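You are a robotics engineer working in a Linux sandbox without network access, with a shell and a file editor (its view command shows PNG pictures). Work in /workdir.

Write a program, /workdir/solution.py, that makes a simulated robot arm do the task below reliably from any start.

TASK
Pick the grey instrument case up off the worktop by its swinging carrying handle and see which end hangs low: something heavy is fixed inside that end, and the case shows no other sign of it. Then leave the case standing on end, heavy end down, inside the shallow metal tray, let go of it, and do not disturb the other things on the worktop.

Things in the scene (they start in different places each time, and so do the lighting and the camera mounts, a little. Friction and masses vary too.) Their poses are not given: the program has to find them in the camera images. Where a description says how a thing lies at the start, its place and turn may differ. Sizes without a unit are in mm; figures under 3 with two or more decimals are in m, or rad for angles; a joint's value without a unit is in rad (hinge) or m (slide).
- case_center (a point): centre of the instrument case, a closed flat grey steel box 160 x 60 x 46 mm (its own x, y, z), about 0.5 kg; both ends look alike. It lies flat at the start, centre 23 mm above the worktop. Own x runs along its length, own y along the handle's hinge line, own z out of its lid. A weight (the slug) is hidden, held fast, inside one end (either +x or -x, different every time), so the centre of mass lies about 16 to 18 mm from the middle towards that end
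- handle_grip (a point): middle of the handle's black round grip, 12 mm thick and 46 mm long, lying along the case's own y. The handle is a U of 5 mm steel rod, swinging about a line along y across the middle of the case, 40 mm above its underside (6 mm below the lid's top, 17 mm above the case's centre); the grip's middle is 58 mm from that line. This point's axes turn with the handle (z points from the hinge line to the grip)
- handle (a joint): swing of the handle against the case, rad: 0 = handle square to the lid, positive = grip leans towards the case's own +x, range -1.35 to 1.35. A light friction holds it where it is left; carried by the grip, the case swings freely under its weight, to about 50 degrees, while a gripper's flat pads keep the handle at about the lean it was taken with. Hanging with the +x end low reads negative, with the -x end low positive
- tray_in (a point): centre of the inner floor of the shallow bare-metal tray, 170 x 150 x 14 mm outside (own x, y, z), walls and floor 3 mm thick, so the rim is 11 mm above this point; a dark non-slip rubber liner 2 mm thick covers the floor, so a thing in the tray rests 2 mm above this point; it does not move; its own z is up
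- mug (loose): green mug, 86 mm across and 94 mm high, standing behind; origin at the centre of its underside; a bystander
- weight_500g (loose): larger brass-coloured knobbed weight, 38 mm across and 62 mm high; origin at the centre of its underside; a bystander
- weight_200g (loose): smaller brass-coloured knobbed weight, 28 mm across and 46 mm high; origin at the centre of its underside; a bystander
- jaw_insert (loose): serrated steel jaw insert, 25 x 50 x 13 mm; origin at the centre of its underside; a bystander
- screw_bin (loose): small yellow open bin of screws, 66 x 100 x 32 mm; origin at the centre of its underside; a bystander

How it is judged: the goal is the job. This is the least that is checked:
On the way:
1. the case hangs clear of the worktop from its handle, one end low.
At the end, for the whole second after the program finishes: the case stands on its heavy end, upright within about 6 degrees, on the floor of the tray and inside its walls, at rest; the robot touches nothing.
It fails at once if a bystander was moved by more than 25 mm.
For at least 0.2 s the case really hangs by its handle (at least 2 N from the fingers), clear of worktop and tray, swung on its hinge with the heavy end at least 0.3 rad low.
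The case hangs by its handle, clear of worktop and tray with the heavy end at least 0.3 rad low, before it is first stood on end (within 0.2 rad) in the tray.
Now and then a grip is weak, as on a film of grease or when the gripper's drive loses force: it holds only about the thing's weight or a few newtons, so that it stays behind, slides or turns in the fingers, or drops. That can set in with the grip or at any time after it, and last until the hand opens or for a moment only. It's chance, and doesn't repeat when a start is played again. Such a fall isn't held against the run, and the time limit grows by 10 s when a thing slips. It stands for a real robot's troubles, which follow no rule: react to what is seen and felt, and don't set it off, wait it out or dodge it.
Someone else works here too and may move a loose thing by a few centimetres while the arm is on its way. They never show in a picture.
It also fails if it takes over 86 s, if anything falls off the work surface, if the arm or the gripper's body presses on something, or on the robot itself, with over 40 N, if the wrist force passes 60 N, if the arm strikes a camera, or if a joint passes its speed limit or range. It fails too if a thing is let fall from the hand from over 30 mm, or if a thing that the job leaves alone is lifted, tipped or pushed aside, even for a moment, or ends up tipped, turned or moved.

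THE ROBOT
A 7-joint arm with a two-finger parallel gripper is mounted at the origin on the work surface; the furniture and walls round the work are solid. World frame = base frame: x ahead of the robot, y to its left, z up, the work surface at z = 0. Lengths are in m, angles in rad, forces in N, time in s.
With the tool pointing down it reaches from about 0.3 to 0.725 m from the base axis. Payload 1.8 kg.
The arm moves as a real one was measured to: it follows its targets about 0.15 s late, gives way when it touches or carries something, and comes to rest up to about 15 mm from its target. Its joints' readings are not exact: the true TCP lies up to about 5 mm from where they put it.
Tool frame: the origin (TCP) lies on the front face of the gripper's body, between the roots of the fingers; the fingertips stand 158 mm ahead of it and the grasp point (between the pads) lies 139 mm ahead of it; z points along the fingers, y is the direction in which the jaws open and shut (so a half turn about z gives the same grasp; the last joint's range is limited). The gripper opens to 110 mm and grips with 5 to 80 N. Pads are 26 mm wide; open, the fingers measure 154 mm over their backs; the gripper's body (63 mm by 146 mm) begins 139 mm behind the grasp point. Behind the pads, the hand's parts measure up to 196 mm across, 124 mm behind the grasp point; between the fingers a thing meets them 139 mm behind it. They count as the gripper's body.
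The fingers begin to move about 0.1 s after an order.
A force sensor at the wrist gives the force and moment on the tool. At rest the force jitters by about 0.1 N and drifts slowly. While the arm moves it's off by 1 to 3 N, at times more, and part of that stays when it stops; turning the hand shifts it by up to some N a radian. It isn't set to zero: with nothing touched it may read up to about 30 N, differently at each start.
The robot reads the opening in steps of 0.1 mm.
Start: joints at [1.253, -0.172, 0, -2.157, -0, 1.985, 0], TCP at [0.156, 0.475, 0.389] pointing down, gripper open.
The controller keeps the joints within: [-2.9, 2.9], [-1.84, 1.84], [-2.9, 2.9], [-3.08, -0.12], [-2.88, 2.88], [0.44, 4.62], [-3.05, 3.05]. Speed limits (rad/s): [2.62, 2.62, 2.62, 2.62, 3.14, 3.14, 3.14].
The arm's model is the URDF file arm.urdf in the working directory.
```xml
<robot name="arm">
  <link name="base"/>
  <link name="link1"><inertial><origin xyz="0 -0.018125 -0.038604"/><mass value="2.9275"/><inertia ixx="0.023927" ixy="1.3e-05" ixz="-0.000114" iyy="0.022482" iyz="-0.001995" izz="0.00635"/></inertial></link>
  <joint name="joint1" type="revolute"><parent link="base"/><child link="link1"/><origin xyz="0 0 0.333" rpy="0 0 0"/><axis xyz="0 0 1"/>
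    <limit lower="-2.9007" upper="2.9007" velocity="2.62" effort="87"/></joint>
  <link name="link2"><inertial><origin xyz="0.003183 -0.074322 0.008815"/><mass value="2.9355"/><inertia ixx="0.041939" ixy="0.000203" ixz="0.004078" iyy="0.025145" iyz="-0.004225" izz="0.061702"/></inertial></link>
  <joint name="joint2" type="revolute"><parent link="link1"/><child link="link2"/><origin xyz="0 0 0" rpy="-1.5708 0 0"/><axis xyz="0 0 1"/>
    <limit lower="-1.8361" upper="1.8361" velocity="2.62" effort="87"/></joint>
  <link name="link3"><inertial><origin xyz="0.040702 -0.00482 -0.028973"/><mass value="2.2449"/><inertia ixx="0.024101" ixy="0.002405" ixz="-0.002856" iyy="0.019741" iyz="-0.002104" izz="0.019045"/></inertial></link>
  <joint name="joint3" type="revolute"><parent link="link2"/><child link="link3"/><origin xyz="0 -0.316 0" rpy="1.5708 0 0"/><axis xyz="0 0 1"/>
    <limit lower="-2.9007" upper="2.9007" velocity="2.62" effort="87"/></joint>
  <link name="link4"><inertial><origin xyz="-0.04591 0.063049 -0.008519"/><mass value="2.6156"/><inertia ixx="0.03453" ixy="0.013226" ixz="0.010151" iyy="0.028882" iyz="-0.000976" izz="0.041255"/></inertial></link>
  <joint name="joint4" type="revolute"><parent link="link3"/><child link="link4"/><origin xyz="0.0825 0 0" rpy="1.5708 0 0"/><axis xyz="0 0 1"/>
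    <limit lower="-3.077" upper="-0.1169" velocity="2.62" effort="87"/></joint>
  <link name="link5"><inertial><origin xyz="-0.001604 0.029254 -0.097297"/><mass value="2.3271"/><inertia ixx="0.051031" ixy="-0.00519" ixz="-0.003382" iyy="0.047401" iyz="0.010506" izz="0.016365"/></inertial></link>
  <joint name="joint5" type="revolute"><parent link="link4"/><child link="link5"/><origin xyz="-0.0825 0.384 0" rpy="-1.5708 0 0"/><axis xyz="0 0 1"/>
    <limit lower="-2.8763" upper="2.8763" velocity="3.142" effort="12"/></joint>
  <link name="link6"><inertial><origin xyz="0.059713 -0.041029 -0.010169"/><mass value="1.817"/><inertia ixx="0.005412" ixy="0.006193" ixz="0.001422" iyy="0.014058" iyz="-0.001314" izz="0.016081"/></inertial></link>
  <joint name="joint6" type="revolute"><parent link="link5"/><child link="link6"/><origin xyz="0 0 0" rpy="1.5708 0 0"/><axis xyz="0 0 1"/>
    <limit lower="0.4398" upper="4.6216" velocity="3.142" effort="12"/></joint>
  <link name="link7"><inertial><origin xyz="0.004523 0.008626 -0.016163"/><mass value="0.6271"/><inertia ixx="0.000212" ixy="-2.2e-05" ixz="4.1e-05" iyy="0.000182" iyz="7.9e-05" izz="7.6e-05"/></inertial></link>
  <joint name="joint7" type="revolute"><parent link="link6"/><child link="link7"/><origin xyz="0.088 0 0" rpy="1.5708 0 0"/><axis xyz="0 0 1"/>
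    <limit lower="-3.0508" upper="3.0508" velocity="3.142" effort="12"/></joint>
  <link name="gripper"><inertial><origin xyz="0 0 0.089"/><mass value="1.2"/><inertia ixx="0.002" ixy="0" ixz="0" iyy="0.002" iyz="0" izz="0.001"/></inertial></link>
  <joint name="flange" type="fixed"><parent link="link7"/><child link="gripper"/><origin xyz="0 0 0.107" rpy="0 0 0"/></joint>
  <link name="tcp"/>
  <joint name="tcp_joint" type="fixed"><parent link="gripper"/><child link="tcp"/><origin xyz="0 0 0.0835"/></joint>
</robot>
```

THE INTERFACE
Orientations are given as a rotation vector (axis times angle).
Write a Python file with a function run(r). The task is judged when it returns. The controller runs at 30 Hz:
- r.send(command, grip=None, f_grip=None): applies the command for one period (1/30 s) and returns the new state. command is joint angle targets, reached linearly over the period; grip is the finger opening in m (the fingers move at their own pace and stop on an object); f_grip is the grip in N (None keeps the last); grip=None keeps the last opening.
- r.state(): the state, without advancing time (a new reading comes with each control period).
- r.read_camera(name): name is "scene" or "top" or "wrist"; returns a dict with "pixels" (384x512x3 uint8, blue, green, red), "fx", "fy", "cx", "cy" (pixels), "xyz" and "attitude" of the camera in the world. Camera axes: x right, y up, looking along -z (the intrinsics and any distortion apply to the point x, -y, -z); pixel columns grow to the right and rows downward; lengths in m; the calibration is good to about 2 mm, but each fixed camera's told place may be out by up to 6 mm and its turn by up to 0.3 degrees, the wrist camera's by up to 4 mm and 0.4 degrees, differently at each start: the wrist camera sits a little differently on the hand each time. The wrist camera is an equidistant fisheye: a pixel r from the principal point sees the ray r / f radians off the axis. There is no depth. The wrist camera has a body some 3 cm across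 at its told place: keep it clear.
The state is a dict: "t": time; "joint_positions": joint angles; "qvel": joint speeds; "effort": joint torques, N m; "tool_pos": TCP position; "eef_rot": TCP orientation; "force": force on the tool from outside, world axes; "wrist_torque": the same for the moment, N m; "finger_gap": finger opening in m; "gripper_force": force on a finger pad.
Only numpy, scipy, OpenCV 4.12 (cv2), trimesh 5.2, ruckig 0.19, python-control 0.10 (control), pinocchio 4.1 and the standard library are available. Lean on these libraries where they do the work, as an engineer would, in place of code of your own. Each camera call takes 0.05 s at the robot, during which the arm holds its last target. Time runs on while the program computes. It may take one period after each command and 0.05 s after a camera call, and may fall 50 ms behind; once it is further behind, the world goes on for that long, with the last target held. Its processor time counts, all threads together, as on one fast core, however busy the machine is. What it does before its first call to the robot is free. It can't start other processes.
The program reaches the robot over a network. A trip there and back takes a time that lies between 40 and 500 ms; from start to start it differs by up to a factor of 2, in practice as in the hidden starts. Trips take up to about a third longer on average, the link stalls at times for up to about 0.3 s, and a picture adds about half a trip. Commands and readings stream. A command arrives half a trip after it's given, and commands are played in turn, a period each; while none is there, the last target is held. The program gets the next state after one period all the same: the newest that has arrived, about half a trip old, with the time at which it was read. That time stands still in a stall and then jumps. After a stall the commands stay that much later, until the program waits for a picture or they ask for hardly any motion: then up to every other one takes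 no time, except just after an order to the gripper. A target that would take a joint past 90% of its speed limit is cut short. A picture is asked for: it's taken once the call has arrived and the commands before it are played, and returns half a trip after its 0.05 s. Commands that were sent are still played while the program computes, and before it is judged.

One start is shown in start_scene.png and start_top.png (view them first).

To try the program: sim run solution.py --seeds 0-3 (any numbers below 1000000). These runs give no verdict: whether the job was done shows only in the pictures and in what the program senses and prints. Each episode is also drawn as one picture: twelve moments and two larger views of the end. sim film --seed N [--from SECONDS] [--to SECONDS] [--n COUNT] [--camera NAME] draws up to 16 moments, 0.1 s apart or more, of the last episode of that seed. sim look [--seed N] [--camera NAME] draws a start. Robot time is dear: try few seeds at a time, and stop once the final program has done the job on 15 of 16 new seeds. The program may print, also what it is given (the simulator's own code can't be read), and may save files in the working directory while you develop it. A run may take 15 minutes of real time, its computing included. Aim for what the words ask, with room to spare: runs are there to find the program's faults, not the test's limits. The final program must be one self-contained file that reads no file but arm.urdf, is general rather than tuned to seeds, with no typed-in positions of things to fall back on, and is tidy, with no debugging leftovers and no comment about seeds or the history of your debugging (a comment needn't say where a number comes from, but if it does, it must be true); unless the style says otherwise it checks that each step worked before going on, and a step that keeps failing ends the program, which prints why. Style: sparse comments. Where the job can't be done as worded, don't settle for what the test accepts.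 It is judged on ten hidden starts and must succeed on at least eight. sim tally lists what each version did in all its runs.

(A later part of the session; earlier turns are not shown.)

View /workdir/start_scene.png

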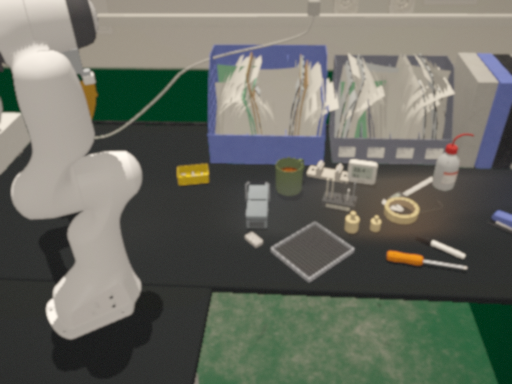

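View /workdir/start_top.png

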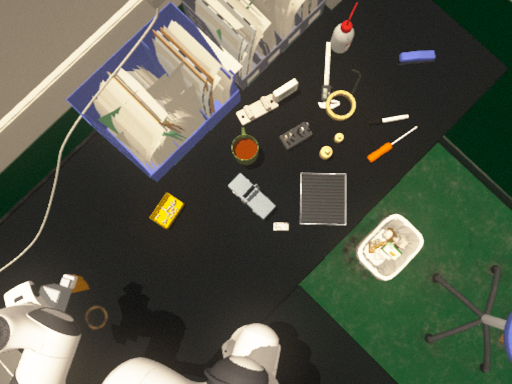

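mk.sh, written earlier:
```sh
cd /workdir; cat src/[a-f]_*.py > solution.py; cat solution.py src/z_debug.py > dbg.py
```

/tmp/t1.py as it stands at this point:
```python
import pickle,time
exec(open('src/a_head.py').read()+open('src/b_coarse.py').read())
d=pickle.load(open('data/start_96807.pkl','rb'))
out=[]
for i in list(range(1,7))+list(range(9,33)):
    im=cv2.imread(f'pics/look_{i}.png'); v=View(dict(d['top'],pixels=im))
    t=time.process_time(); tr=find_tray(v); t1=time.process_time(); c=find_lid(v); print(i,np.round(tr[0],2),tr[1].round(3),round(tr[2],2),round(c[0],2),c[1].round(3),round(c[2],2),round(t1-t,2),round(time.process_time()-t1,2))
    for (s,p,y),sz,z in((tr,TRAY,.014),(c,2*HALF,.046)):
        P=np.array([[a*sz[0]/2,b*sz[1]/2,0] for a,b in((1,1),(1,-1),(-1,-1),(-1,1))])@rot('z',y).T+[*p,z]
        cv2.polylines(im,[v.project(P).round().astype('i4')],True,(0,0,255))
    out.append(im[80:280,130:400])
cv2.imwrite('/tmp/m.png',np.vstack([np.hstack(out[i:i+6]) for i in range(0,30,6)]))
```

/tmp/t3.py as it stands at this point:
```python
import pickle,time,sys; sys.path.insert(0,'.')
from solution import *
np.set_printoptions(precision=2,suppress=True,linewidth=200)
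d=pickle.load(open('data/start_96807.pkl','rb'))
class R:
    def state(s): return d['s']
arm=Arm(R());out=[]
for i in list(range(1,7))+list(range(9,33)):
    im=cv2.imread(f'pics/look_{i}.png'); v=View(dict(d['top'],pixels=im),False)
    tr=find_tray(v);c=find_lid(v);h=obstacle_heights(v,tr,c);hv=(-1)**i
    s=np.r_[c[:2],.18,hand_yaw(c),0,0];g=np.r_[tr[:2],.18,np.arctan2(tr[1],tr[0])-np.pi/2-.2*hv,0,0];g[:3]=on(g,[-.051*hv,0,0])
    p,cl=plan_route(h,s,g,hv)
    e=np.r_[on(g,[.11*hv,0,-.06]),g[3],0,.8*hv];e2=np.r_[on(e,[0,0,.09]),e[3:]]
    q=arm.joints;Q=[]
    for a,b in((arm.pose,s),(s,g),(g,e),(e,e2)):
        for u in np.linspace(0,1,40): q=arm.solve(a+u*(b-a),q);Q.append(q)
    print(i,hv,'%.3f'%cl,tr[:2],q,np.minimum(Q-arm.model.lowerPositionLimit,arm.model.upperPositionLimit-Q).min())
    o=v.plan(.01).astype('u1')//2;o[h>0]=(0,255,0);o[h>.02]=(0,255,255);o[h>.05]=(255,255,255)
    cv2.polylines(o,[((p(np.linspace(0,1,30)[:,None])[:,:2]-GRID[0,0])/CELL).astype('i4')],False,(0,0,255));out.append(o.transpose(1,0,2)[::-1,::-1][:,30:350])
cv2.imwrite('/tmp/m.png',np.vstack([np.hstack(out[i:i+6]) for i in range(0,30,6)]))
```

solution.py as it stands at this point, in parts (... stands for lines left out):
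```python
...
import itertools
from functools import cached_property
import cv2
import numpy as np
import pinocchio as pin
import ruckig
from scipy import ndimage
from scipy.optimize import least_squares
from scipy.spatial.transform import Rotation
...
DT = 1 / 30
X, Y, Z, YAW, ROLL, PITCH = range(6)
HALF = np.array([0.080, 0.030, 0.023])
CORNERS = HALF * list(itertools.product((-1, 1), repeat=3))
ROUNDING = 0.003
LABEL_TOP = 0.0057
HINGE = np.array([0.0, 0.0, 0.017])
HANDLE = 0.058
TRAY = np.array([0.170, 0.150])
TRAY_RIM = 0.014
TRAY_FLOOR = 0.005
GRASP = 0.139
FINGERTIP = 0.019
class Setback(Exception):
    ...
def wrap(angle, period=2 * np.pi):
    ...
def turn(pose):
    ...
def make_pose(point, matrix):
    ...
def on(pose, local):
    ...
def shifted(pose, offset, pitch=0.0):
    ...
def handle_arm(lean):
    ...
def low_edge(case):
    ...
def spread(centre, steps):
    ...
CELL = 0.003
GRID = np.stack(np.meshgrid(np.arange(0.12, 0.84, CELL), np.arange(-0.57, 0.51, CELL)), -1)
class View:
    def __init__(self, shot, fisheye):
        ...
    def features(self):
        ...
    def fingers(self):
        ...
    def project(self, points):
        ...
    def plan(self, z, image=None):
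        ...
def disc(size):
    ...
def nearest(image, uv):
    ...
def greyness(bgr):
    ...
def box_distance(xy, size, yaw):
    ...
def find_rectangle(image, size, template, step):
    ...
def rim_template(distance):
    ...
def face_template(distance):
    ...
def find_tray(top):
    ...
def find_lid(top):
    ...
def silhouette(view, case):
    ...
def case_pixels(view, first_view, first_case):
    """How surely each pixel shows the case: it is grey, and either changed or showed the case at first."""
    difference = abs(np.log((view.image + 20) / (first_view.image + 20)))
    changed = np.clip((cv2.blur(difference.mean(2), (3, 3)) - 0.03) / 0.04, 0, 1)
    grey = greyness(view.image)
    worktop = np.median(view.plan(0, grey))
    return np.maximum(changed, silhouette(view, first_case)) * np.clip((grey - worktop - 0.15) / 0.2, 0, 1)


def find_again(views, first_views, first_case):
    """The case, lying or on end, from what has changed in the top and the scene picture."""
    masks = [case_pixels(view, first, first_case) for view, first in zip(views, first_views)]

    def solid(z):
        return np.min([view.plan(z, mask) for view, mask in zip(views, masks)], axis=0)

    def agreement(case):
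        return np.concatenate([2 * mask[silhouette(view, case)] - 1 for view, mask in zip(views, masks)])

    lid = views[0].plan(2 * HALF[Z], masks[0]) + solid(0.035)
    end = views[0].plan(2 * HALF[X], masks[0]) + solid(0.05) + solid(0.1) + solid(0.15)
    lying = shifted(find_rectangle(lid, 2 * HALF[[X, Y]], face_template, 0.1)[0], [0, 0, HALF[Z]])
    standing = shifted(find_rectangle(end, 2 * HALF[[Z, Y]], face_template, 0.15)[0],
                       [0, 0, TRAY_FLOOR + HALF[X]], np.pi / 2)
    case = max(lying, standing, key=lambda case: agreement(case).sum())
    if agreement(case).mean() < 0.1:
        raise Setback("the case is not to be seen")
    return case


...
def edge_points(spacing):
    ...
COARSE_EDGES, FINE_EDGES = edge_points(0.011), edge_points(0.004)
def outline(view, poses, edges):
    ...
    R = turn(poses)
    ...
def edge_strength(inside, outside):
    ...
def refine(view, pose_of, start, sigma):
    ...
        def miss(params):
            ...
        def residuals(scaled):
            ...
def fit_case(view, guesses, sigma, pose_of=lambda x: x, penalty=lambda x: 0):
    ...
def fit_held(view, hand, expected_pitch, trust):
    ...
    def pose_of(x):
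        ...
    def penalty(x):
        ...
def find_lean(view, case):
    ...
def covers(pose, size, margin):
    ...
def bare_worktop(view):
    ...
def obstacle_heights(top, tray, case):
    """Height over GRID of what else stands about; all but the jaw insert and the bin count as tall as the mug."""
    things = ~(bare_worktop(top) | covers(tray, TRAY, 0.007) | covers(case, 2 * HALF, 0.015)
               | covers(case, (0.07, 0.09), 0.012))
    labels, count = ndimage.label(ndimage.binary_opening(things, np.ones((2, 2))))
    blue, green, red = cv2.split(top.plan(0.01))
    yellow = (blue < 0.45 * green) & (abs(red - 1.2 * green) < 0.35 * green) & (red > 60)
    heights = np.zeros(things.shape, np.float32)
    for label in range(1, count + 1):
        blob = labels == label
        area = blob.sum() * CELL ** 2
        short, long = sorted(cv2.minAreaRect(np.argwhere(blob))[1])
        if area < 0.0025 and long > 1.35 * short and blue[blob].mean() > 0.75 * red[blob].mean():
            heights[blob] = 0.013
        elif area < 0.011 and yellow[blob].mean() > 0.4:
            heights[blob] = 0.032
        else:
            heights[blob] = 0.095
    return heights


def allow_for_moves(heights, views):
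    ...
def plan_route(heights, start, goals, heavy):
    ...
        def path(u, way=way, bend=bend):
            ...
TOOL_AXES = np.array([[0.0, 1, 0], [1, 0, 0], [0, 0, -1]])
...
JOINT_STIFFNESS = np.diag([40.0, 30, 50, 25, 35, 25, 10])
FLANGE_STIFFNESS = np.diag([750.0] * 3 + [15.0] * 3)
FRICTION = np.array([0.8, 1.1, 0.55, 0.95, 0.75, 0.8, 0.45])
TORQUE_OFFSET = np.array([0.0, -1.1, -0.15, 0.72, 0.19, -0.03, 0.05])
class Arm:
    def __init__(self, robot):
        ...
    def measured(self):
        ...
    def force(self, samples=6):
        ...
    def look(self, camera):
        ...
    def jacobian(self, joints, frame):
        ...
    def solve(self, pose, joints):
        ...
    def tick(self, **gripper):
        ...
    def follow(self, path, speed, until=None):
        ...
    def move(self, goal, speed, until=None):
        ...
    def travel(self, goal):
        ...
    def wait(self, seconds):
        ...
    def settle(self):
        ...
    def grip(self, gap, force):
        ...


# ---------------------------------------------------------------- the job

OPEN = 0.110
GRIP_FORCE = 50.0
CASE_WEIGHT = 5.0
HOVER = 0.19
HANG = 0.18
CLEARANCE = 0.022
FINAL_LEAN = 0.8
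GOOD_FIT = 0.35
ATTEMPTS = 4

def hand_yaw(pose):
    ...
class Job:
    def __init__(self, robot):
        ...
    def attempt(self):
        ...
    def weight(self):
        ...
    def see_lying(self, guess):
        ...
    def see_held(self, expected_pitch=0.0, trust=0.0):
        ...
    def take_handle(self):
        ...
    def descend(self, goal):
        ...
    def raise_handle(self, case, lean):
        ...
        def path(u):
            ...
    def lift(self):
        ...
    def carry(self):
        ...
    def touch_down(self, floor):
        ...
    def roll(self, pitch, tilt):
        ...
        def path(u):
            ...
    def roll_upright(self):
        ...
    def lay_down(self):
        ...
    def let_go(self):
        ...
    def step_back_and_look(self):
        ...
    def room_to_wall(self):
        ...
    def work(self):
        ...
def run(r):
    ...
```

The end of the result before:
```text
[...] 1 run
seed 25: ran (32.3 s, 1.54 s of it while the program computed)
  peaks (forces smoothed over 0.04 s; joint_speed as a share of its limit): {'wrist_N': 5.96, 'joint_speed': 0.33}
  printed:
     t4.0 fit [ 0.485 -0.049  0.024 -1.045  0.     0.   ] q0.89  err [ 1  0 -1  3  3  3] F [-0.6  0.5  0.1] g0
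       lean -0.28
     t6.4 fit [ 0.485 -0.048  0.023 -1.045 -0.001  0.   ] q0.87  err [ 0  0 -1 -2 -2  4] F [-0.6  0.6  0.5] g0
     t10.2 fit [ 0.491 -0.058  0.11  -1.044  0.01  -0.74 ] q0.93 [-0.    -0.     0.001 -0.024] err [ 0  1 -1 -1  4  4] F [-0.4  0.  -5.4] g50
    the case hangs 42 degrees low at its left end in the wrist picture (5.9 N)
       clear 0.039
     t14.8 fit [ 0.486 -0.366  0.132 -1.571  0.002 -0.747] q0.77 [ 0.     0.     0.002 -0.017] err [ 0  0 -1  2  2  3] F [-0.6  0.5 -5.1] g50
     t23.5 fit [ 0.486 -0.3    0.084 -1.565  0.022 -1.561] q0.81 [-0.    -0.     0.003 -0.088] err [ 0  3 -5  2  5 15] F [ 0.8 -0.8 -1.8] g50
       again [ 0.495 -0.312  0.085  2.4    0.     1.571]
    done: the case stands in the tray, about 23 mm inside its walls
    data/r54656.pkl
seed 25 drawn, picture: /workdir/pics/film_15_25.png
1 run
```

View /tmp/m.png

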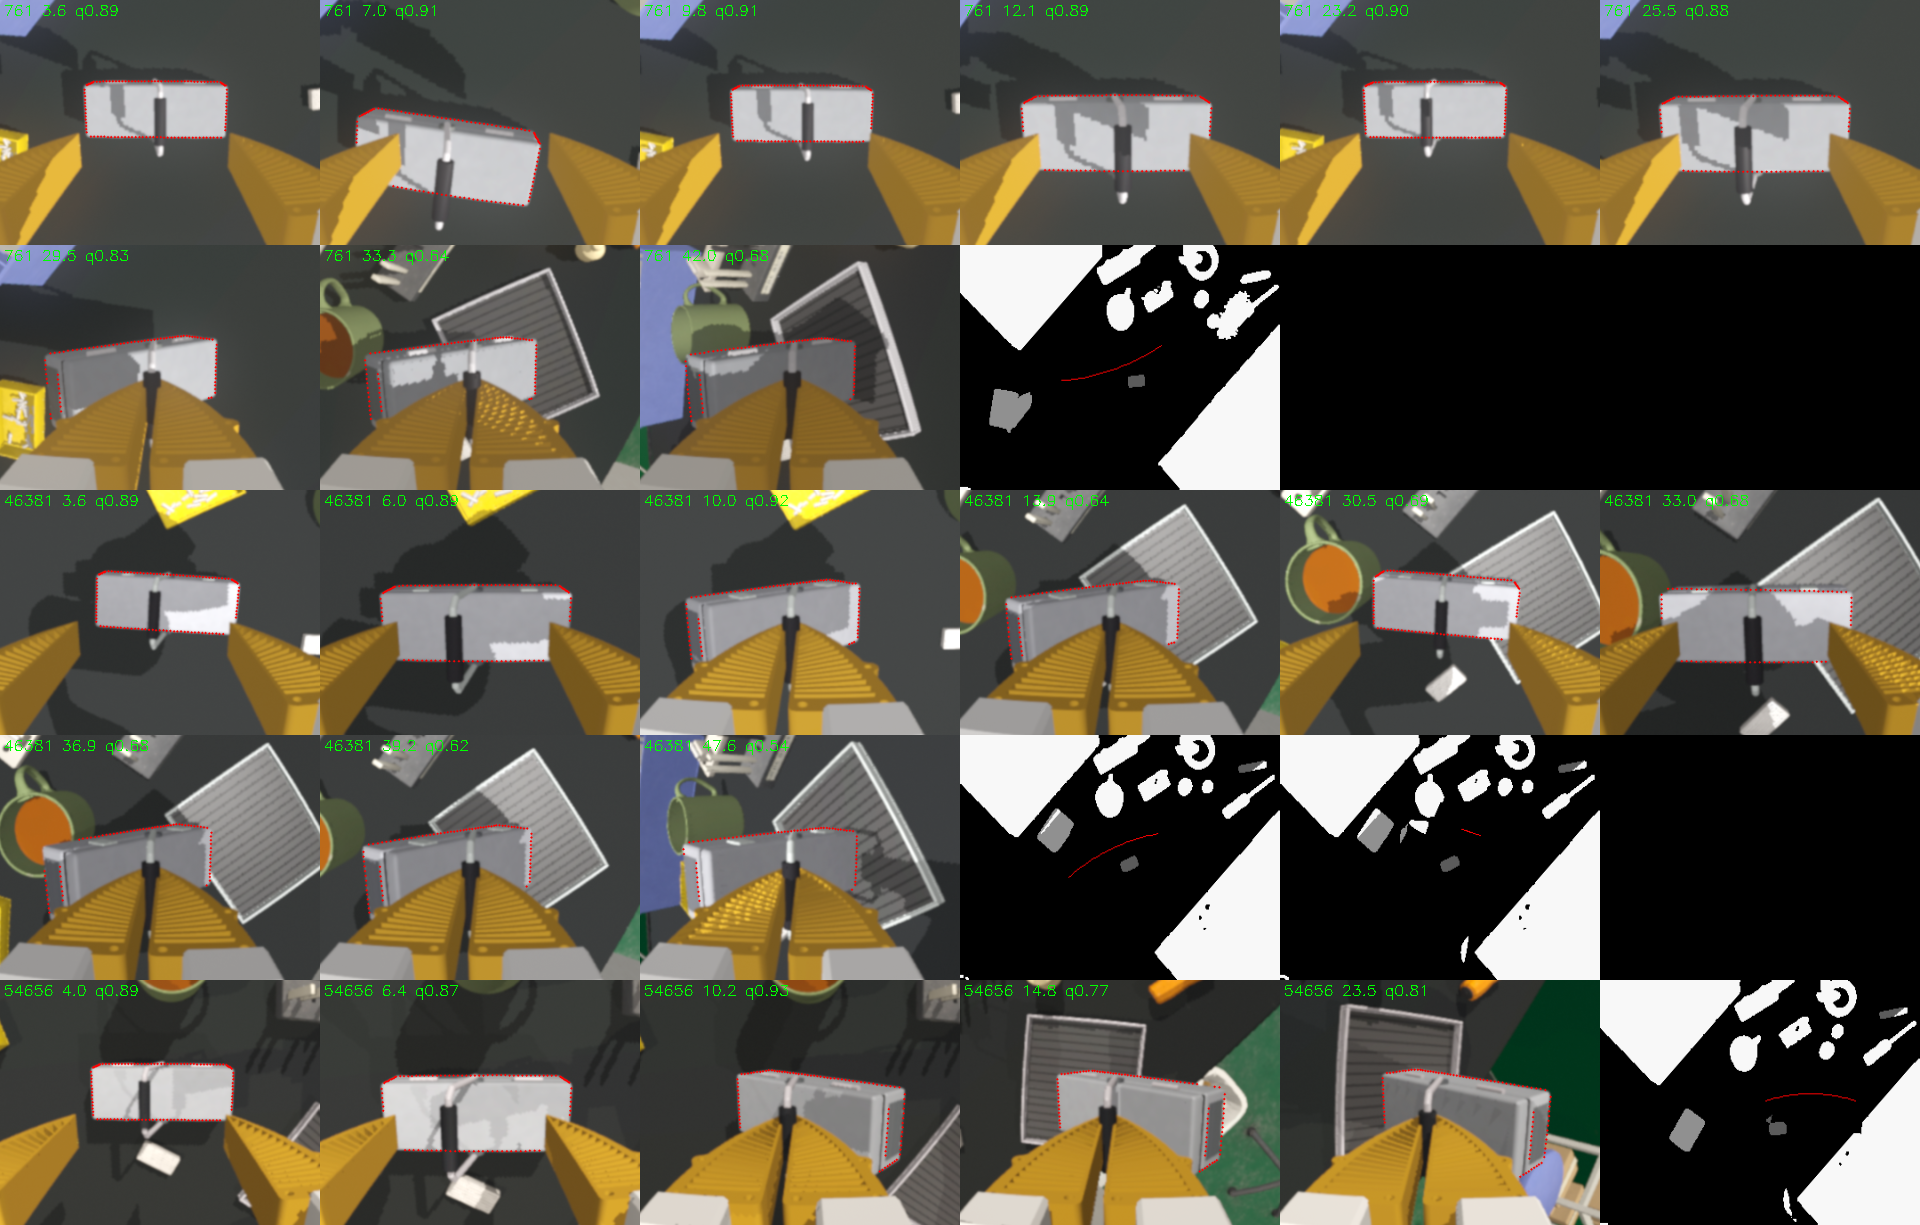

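```bash
cd /workdir; cat > /tmp/t6.py <<'E'
import pickle,sys,time,glob; sys.path.insert(0,'.')
import solution as S
from solution import *
import builtins
np.set_printoptions(precision=3,suppress=True,linewidth=200)
def mx(*a,key=None):
    if key and len(a)==2: print('   lying/standing',[round(key(x)) for x in a],end=' ')
    return builtins.max(*a,key=key)
S.max=mx;out=[]
for f in glob.glob('data/r*.pkl'):
    L=pickle.load(open(f,'rb'));sh=L['shots']
    P=[[View(sh[i-1][1],False),View(sh[i][1],False)] for i in range(len(sh)) if sh[i][0]=='scene']
    if not P: continue
    c0=find_lid(P[0][0]);tr=find_tray(P[0][0])
    for V in P[1:]:
        c=find_again(V,P[0],c0);print(f,c,(c-tr)[:2]*1e3);row=[]
        for v,v0 in zip(V,P[0]):
            u=v.project(c[:3]).astype(int);m=cv2.cvtColor((case_pixels(v,v0,c0)*255).astype('u1'),cv2.COLOR_GRAY2BGR)
            cv2.drawContours(m,cv2.findContours(silhouette(v,c).astype('u1'),0,1)[0],-1,(0,0,255))
            for im in (v.pixels,m): row.append(cv2.resize(im[u[1]-40:u[1]+40,u[0]-40:u[0]+40],None,fx=2,fy=2))
        out.append(np.hstack(row))
out+=[out[0]*0]*(-len(out)%3)
cv2.imwrite('/tmp/m.png',np.vstack([np.hstack(out[i:i+3]) for i in range(0,len(out),3)]))
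E
OMP_NUM_THREADS=1 python3 /tmp/t6.py
```

View /tmp/m.png

```text
   lying/standing [1365, 1641] data/r54656.pkl [ 0.495 -0.312  0.085  2.4    0.     1.571] [  9. -12.]
   lying/standing [1855, 564] data/r761.pkl [0.435 0.162 0.023 1.5   0.    0.   ] [-87. 378.]
   lying/standing [-316, 1336] data/r761.pkl [ 0.534 -0.228  0.085  2.55   0.     1.571] [ 12. -12.]
   lying/standing [216, 1348] data/r89199.pkl [ 0.537 -0.282  0.085  2.4    0.     1.571] [ 12. -12.]
   lying/standing [1982, 176] data/r482.pkl [ 0.555 -0.006  0.023  1.9    0.     0.   ] [ 27. 210.]
   lying/standing [480, 1299] data/r482.pkl [ 0.525 -0.213  0.085  1.35   0.     1.571] [-3.  3.]
   lying/standing [2330, 681] data/r47590.pkl [ 0.51  -0.327  0.023  1.4    0.     0.   ] [ -15. -117.]
   lying/standing [940, 1299] data/r47590.pkl [ 0.528 -0.216  0.085  2.25   0.     1.571] [ 3. -6.]
   lying/standing [1816, 879] data/r46381.pkl [ 0.567 -0.102  0.023  1.2    0.     0.   ] [ 39. 105.]
   lying/standing [740, 1462] data/r46381.pkl [ 0.537 -0.189  0.085  0.75   0.     1.571] [ 9. 18.]
```

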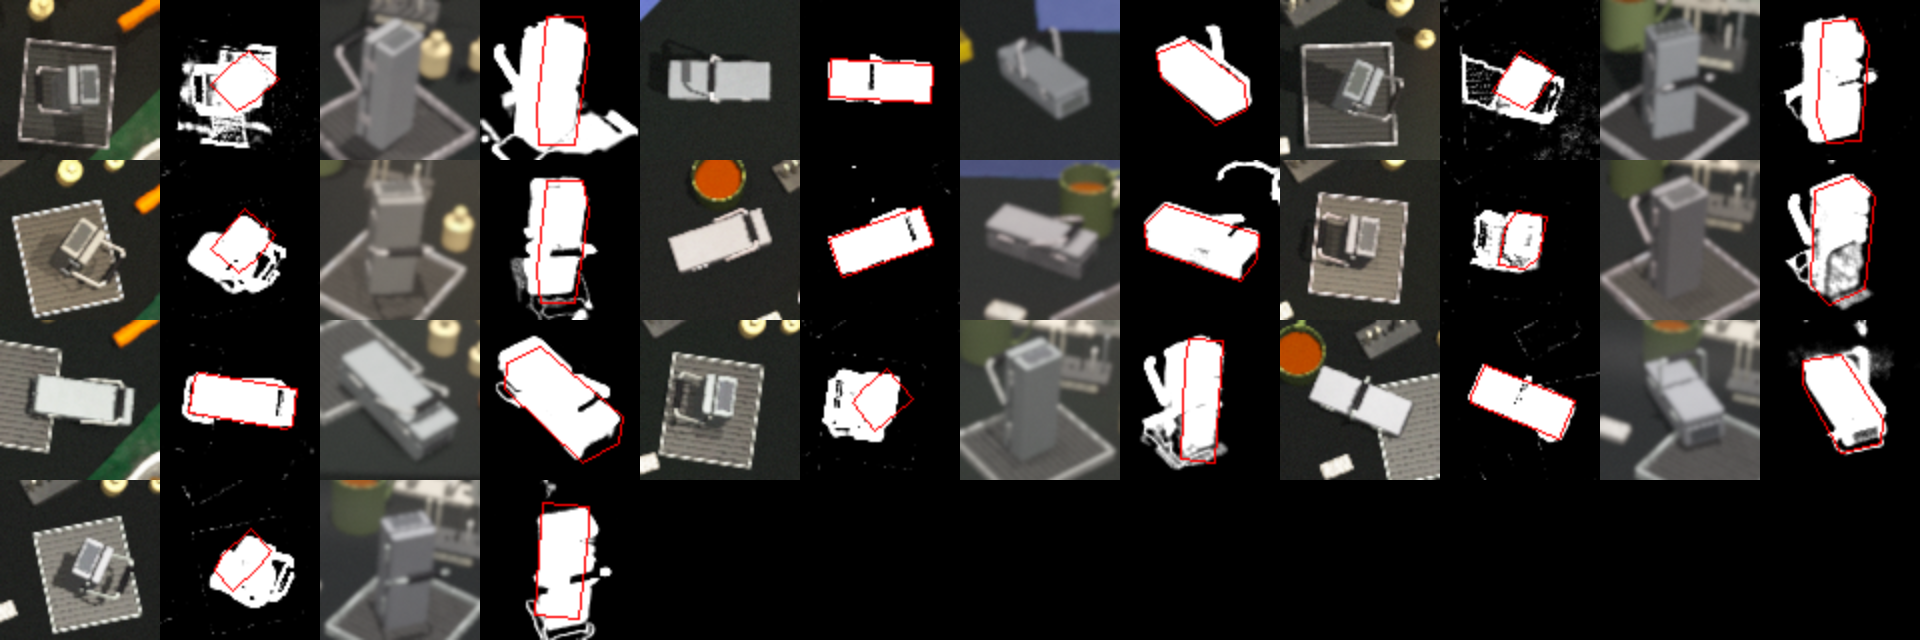

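```bash
cd /workdir; python3 - <<'E'
def sub(f,*pairs):
    s=open(f).read()
    for a,b in pairs:
        assert s.count(a)==1,(f,a); s=s.replace(a,b)
    open(f,'w').write(s)
sub('src/b_coarse.py',("""    difference = abs(np.log((view.image + 20) / (first_view.image + 20)))
    changed = np.clip((cv2.blur(difference.mean(2), (3, 3)) - 0.03) / 0.04, 0, 1)
""","""    difference = np.log((view.image + 20) / (first_view.image + 20))
    changed = np.clip((cv2.blur(abs(difference).mean(2), (3, 3)) - 0.03) / 0.04, 0, 1)
    changed[difference.mean(2) < -0.03] *= 0.5  # may be only its shadow
"""),("agreement(case).sum())","agreement(case))"),("if agreement(case).mean() < 0.1","if agreement(case) < 0.1"),
("for view, mask in zip(views, masks)])\n","for view, mask in zip(views, masks)]).mean()\n"))
s=open('src/b_coarse.py').read().replace("key=lambda case: agreement(case))","key=agreement)");open('src/b_coarse.py','w').write(s)
sub('src/d_route.py',("""        else:
            heights[blob] = 0.095
""","""        elif area > 0.02 and np.median(green[blob] - red[blob]) > 15:
            heights[blob] = 0.001  # the floor beyond the worktop: nothing to clear, but no place to fall
        else:
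            heights[blob] = 0.095
"""))
sub('src/f_job.py',("HOVER = 0.19","HOVER = 0.205"))
E
sh mk.sh; sed -i 's/round(key(x))/round(float(key(x)),2)/' /tmp/t6.py; OMP_NUM_THREADS=1 python3 /tmp/t6.py; sed -i 's/plan_route(h,s,g,hv)/plan_route(h,s,[g],hv)/' /tmp/t3.py;  OMP_NUM_THREADS=1 python3 /tmp/t3.py | cut -d' ' -f3 | xargs; sed -n '/the job$/,$p' solution.py; awk 'length>120' solution.py; wc -l solution.py
```

View /tmp/m.png

```text
   lying/standing [0.16, 0.64] data/r54656.pkl [ 0.465 -0.3    0.085  0.3    0.     1.571] [-21.   0.]
   lying/standing [0.85, 0.31] data/r761.pkl [0.435 0.162 0.023 1.5   0.    0.   ] [-87. 378.]
   lying/standing [-0.14, 0.64] data/r761.pkl [ 0.534 -0.228  0.085  2.55   0.     1.571] [ 12. -12.]
   lying/standing [-0.24, 0.56] data/r89199.pkl [ 0.537 -0.282  0.085  2.4    0.     1.571] [ 12. -12.]
   lying/standing [0.82, 0.09] data/r482.pkl [ 0.555 -0.006  0.023  1.9    0.     0.   ] [ 27. 210.]
   lying/standing [-0.06, 0.4] data/r482.pkl [ 0.525 -0.21   0.085  1.35   0.     1.571] [-3.  6.]
   lying/standing [0.74, 0.26] data/r47590.pkl [ 0.51  -0.327  0.023  1.4    0.     0.   ] [ -15. -117.]
   lying/standing [0.11, 0.49] data/r47590.pkl [ 0.528 -0.21   0.085  1.35   0.     1.571] [3. 0.]
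   lying/standing [0.69, 0.37] data/r46381.pkl [ 0.567 -0.099  0.023  1.2    0.     0.   ] [ 39. 108.]
   lying/standing [0.09, 0.7] data/r46381.pkl [ 0.531 -0.201  0.085  1.2    0.     1.571] [3. 6.]
0.014 0.014 0.014 0.014 0.014 0.014 0.014 0.014 0.014 0.014 0.014 0.032 0.014 0.014 0.014 0.014 0.014 0.014 0.014 0.014 0.014 0.014 0.014 0.014 0.014 0.014 0.021 0.014 0.014 0.014
# ---------------------------------------------------------------- the job

OPEN = 0.110
GRIP_FORCE = 50.0
CASE_WEIGHT = 5.0
HOVER = 0.205
HANG = 0.18
CLEARANCE = 0.022
FINAL_LEAN = 0.8
GOOD_FIT = 0.35
ATTEMPTS = 4


def hand_yaw(pose):
    """Of the two yaws that put the jaws along the pose's x, the one with the camera facing outward."""
    square = np.arctan2(pose[Y], pose[X]) - np.pi / 2
    return square + wrap(pose[YAW] - square, np.pi)


class Job:
    def __init__(self, robot):
        self.arm = Arm(robot)
        self.aside = self.arm.pose
        self.first_views = self.views = [self.arm.look("top"), self.arm.look("scene")]
        self.tray = find_tray(self.views[0])
        self.first_case = self.case = find_lid(self.views[0])
        self.heights = None
        self.unloaded = None
        self.heavy = None

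    def attempt(self):
        self.take_handle()
        self.lift()
        self.carry()
        self.touch_down(TRAY_FLOOR)
        self.roll_upright()

    def weight(self):
        return self.unloaded - self.arm.force()[Z]

    def see_lying(self, guess):
        view = self.arm.look("wrist")
        on_rim = self.heavy and box_distance(guess[:2] - self.tray[:2], TRAY, self.tray[YAW]) < 0.085
        rise, tilt = (0.008, 0.1) if on_rim else (0.0, 0.005)
        guess = np.r_[guess[:2], HALF[Z] + rise, guess[YAW], 0, 0]
        guesses = spread(guess, {X: (0.06, 0.006), Y: (0.06, 0.006), YAW: (0.5, 0.1)})
        case, quality = fit_case(view, guesses, [0.01, 0.01, 0.002 + rise / 3, 0.1, tilt, tilt])
        if quality < GOOD_FIT:
            raise Setback("the case is not lying below the hand")
        return view, case

    def see_held(self, expected_pitch=0.0, trust=0.0):
        for _ in range(2):
            view = self.arm.look("wrist")
            case, quality = fit_held(view, self.arm.measured(), expected_pitch, trust)
            self.arm.tick()
            if quality > GOOD_FIT:
                self.case = case
                return case
        raise Setback("the case is not to be made out in the hand")

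    def take_handle(self):
        arm = self.arm
        self.heights = obstacle_heights(self.views[0], self.tray, self.case)
        case = np.r_[self.case[:3], hand_yaw(self.case), 0, 0]
        for _ in range(5):
            arm.travel(np.r_[case[:2], HOVER, case[YAW], 0, 0])
            overview, case = self.see_lying(case)
            lean = find_lean(overview, case)
            if abs(lean) > 0.6:
                self.raise_handle(case, lean)
                continue
            # Closing the jaws above the hinge swings a leaning handle upright.
            grasp = np.r_[on(case, HINGE + [0, 0, HANDLE - 0.002]), case[3:]]
            self.descend(grasp)
            _, seen = self.see_lying(case)
            moved = np.linalg.norm(seen[:2] - case[:2]) > 0.006 or abs(seen[YAW] - case[YAW]) > 0.08
            case = seen
            if moved:
                arm.move(np.r_[arm.pose[:2], HOVER, arm.pose[3:]], 0.25)
                continue
            miss = grasp[:3] - arm.measured()[:3]
            if np.linalg.norm(miss) > 0.004:
                arm.move(shifted(arm.pose, np.clip(miss, -0.012, 0.012)), 0.05)
                arm.settle()
            self.unloaded = arm.force()[Z]
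            arm.grip(0.0, GRIP_FORCE)
            if not 0.004 < arm.state["finger_gap"] < 0.016:
                raise Setback("the fingers did not close on the grip")
            arm.holding = True
            self.case = case
            fresh = allow_for_moves(self.heights, [overview, arm.look("top")])
            known = covers(case, 2 * HALF, 0.02) | covers(self.tray, TRAY, 0.01)
            self.heights = np.maximum(self.heights, fresh * ~known)
            return
        raise Setback("the handle could not be lined up with the fingers")

    def descend(self, goal):
        arm = self.arm
        above = np.r_[goal[:2], arm.pose[Z], goal[3:]]
        if np.linalg.norm((above - arm.pose)[:4] * [1, 1, 1, 0.08]) > 0.02:
            arm.move(above, 0.2)
        arm.move(goal, 0.15)
        arm.settle()

    def raise_handle(self, case, lean):
        """Pinch a folded handle lightly with the fingertips and swing it up."""
        arm = self.arm
        grip = HINGE + handle_arm(lean)
        short = max(HALF[Z] + FINGERTIP + 0.001 - grip[Z], 0)

        def path(u):
            return np.r_[on(case, HINGE + handle_arm(lean * (1 - u)) + [0, 0, short * (1 - u / 2)]), case[3:]]

        arm.tick(grip=0.04)
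        self.descend(path(0))
        arm.grip(0.0, 6.0)
        arm.follow(path, 0.08)
        arm.settle()
        self.let_go()

    def lift(self):
        arm = self.arm
        arm.load = CASE_WEIGHT
        arm.move(np.r_[arm.pose[:2], HANG, arm.pose[YAW], 0, 0], 0.06)
        arm.settle()
        weight = self.weight()
        case = self.see_held()
        if weight < 2.0 or abs(case[PITCH]) < 0.4 or low_edge(case)[Z] < 0.01:
            raise Setback("the case does not hang freely with one end low")
        self.heavy = np.sign(case[PITCH])
        print(f"the case hangs {np.degrees(abs(case[PITCH])):.0f} degrees low at its "
              f"{'right' if self.heavy > 0 else 'left'} end in the wrist picture ({weight:.1f} N)")

    def carry(self):
        """Bring the low edge to where rolling the case upright will leave it in the middle of the tray."""
        arm, case = self.arm, self.case
        hand = arm.measured()
        edge = (low_edge(case) - hand[:3]) @ turn(hand)
        # The hand will lean over the heavy end: sideways and a little towards the base suits the arm.
        goals = []
        for inward in (0.3, 0.05, 0.55):
            yaw = np.arctan2(self.tray[Y], self.tray[X]) - np.pi / 2 - inward * self.heavy
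            spot = on(np.r_[self.tray[:3], yaw, 0, 0], [-self.heavy * HALF[Z], 0, 0] - edge)
            goals.append(np.r_[spot[:2], arm.pose[Z], yaw, 0, 0])
        path, to_clear = plan_route(self.heights, arm.pose, goals, self.heavy)
        climb = [0, 0, max(to_clear + CLEARANCE - low_edge(case)[Z], 0)]
        arm.move(shifted(arm.pose, climb), 0.1)
        arm.follow(lambda u: shifted(path(u), climb), 0.18)
        arm.settle()
        if self.see_held(case[PITCH], 0.5)[PITCH] * self.heavy < 0.4:
            raise Setback("the case no longer hangs as it did")

    def touch_down(self, floor):
        arm = self.arm
        seen_from = arm.measured()
        arm.move(shifted(arm.pose, [0, 0, min(floor + 0.018 - low_edge(self.case)[Z], 0)]), 0.1)
        arm.wait(0.3)
        hanging = arm.force()[Z]
        if not arm.move(shifted(arm.pose, [0, 0, -0.05]), 0.015, lambda: arm.force(3)[Z] > hanging + 2.5):
            raise Setback("the case's low edge met nothing")
        self.case = shifted(self.case, (arm.measured() - seen_from)[:3])
        arm.load = 0.0
        arm.move(np.r_[arm.pose[:2], arm.measured()[Z] - 0.002, arm.pose[3:]], 0.05)

    def roll(self, pitch, tilt):
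        """Roll the case about its low edge to the given pitch while the hand, and the handle in it, tilt."""
        arm, case, start = self.arm, self.case, self.arm.pose
        axis = turn(case)[:, Y]
        lever = on(case, HINGE) - low_edge(case)
        handle = arm.measured()[:3] - on(case, HINGE)
        swings = np.array([pitch - case[PITCH], tilt - start[PITCH]])

        def path(u):
            swung = Rotation.from_rotvec(np.outer(u * swings, axis)).apply([lever, handle])
            return shifted(start, swung.sum(0) - lever - handle, u * swings[1])

        arm.follow(path, 0.09)
        arm.settle()

    def roll_upright(self):
        upright = self.heavy * np.pi / 2
        for tolerance in (0.1, 0.12, 0.15):
            self.roll(upright, self.heavy * FINAL_LEAN)
            if abs(self.see_held(upright, 0.12)[PITCH] - upright) < tolerance:
                return
        raise Setback("the case would not come upright")

    def lay_down(self):
        """Put the case back flat if it is still in the hand."""
        arm = self.arm
        if not arm.holding or (arm.load and self.weight() < 2.0):
            return
        try:
            if arm.load:
                self.touch_down(0.0)
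            self.roll(0.0, 0.0)
        except Setback:
            if arm.load and self.weight() > 2.0:
                raise

    def let_go(self):
        arm = self.arm
        arm.load = 0.0
        arm.grip(max(0.045, arm.state["finger_gap"]), 20.0)
        arm.move(np.r_[on(arm.pose, [0, 0, 0.07]), arm.pose[3:]], 0.2)
        arm.tick(grip=OPEN)

    def step_back_and_look(self):
        arm = self.arm
        arm.move(np.r_[arm.pose[:2], self.aside[Z], arm.pose[YAW], 0, arm.pose[PITCH] / 2], 0.3)
        arm.travel(self.aside)
        self.views = [arm.look("top"), arm.look("scene")]
        self.case = find_again(self.views, self.first_views, self.first_case)

    def room_to_wall(self):
        corners = on(self.case, CORNERS)[:, :2]
        return -box_distance(corners - self.tray[:2], TRAY - 0.006, self.tray[YAW]).max()

    def work(self):
        for _ in range(ATTEMPTS):
            try:
                self.attempt()
            except Setback as why:
                print(f"setback at {self.arm.state['t']:.1f} s: {why}")
                self.lay_down()
            self.let_go()
            self.step_back_and_look()
            if self.case[PITCH] == 0:
                print("the case is lying flat")
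            elif self.room_to_wall() > -0.005:
                print(f"done: the case stands in the tray, about {1000 * self.room_to_wall():.0f} mm inside its walls")
                return
            else:
                raise Setback("the case stands on end outside the tray")
        raise Setback(f"{ATTEMPTS} attempts have failed")


def run(r):
    try:
        Job(r).work()
    except Setback as why:
        print(f"giving up: {why}")
782 solution.py
```

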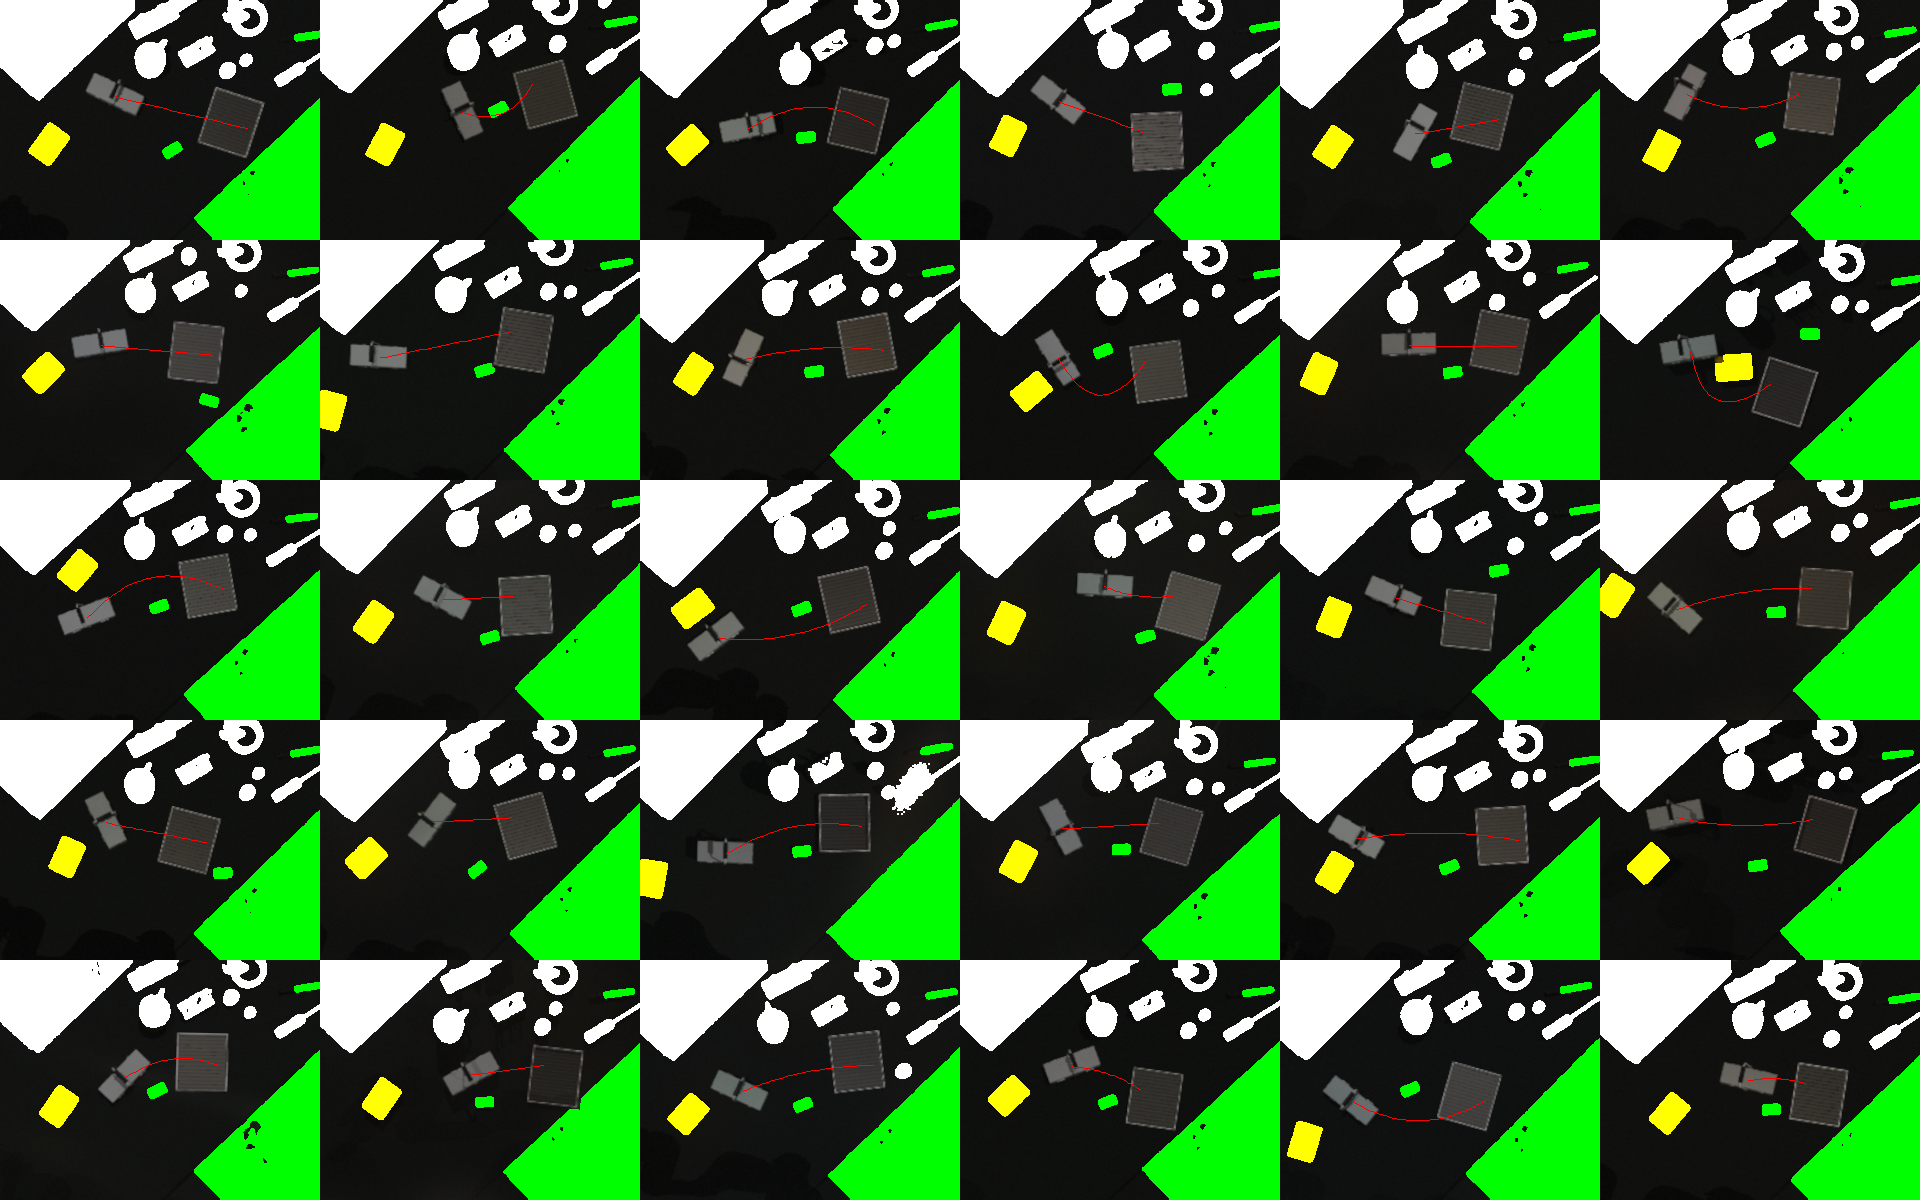

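```bash
cd /workdir; python3 - <<'E'
def sub(f,*pairs):
    s=open(f).read()
    for a,b in pairs:
        assert s.count(a)==1,(f,a); s=s.replace(a,b)
    open(f,'w').write(s)
sub('src/f_job.py',("""    def room_to_wall(self):
        corners = on(self.case, CORNERS)[:, :2]
        return -box_distance(corners - self.tray[:2], TRAY - 0.006, self.tray[YAW]).max()

""",""),("""            elif self.room_to_wall() > -0.005:
                print(f"done: the case stands in the tray, about {1000 * self.room_to_wall():.0f} mm inside its walls")
""","""            elif self.beyond_tray(self.case) < -HALF[Y]:
                print("done: the case stands on its heavy end in the tray")
"""),("box_distance(guess[:2] - self.tray[:2], TRAY, self.tray[YAW]) < 0.085","self.beyond_tray(guess) < 0.085"),
("    def see_lying(","""    def beyond_tray(self, pose):
        return box_distance(pose[:2] - self.tray[:2], TRAY, self.tray[YAW])

    def see_lying("""),("stands on end outside the tray","stands on end, but not inside the tray's walls"))
E
sh mk.sh; sim run solution.py --seeds 1000-1003; sim film --seed 1000 --n 2 --camera top; python3 -c "
import cv2,glob,os
f=max(glob.glob('pics/*'),key=os.path.getmtime);print(f,cv2.imread(f).shape)"
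```

```text
seed 1000: ran (30.34 s, 1.78 s of it while the program computed)
  peaks (forces smoothed over 0.04 s; joint_speed as a share of its limit): {'wrist_N': 5.95, 'joint_speed': 0.28}
  printed:
    the case hangs 43 degrees low at its left end in the wrist picture (5.6 N)
    done: the case stands on its heavy end in the tray
seed 1001: ran (31.71 s, 1.8 s of it while the program computed)
  peaks (forces smoothed over 0.04 s; joint_speed as a share of its limit): {'wrist_N': 6.02, 'joint_speed': 0.28}
  printed:
    the case hangs 42 degrees low at its left end in the wrist picture (5.4 N)
    done: the case stands on its heavy end in the tray
seed 1002: ran (31.69 s, 1.75 s of it while the program computed)
  peaks (forces smoothed over 0.04 s; joint_speed as a share of its limit): {'wrist_N': 5.67, 'joint_speed': 0.37}
  printed:
    the case hangs 44 degrees low at its right end in the wrist picture (4.4 N)
    done: the case stands on its heavy end in the tray
seed 1003: ran (31.0 s, 1.78 s of it while the program computed)
  peaks (forces smoothed over 0.04 s; joint_speed as a share of its limit): {'wrist_N': 5.51, 'joint_speed': 0.28}
  printed:
    the case hangs 45 degrees low at its left end in the wrist picture (5.3 N)
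    done: the case stands on its heavy end in the tray
seed 1000 drawn, picture: /workdir/pics/film_19_1000.png
seed 1001 drawn, picture: /workdir/pics/film_19_1001.png
seed 1002 drawn, picture: /workdir/pics/film_19_1002.png
seed 1003 drawn, picture: /workdir/pics/film_19_1003.png
4 run
picture: /workdir/pics/part_0_1000.png
pics/part_0_1000.png (450, 1200, 3)
```

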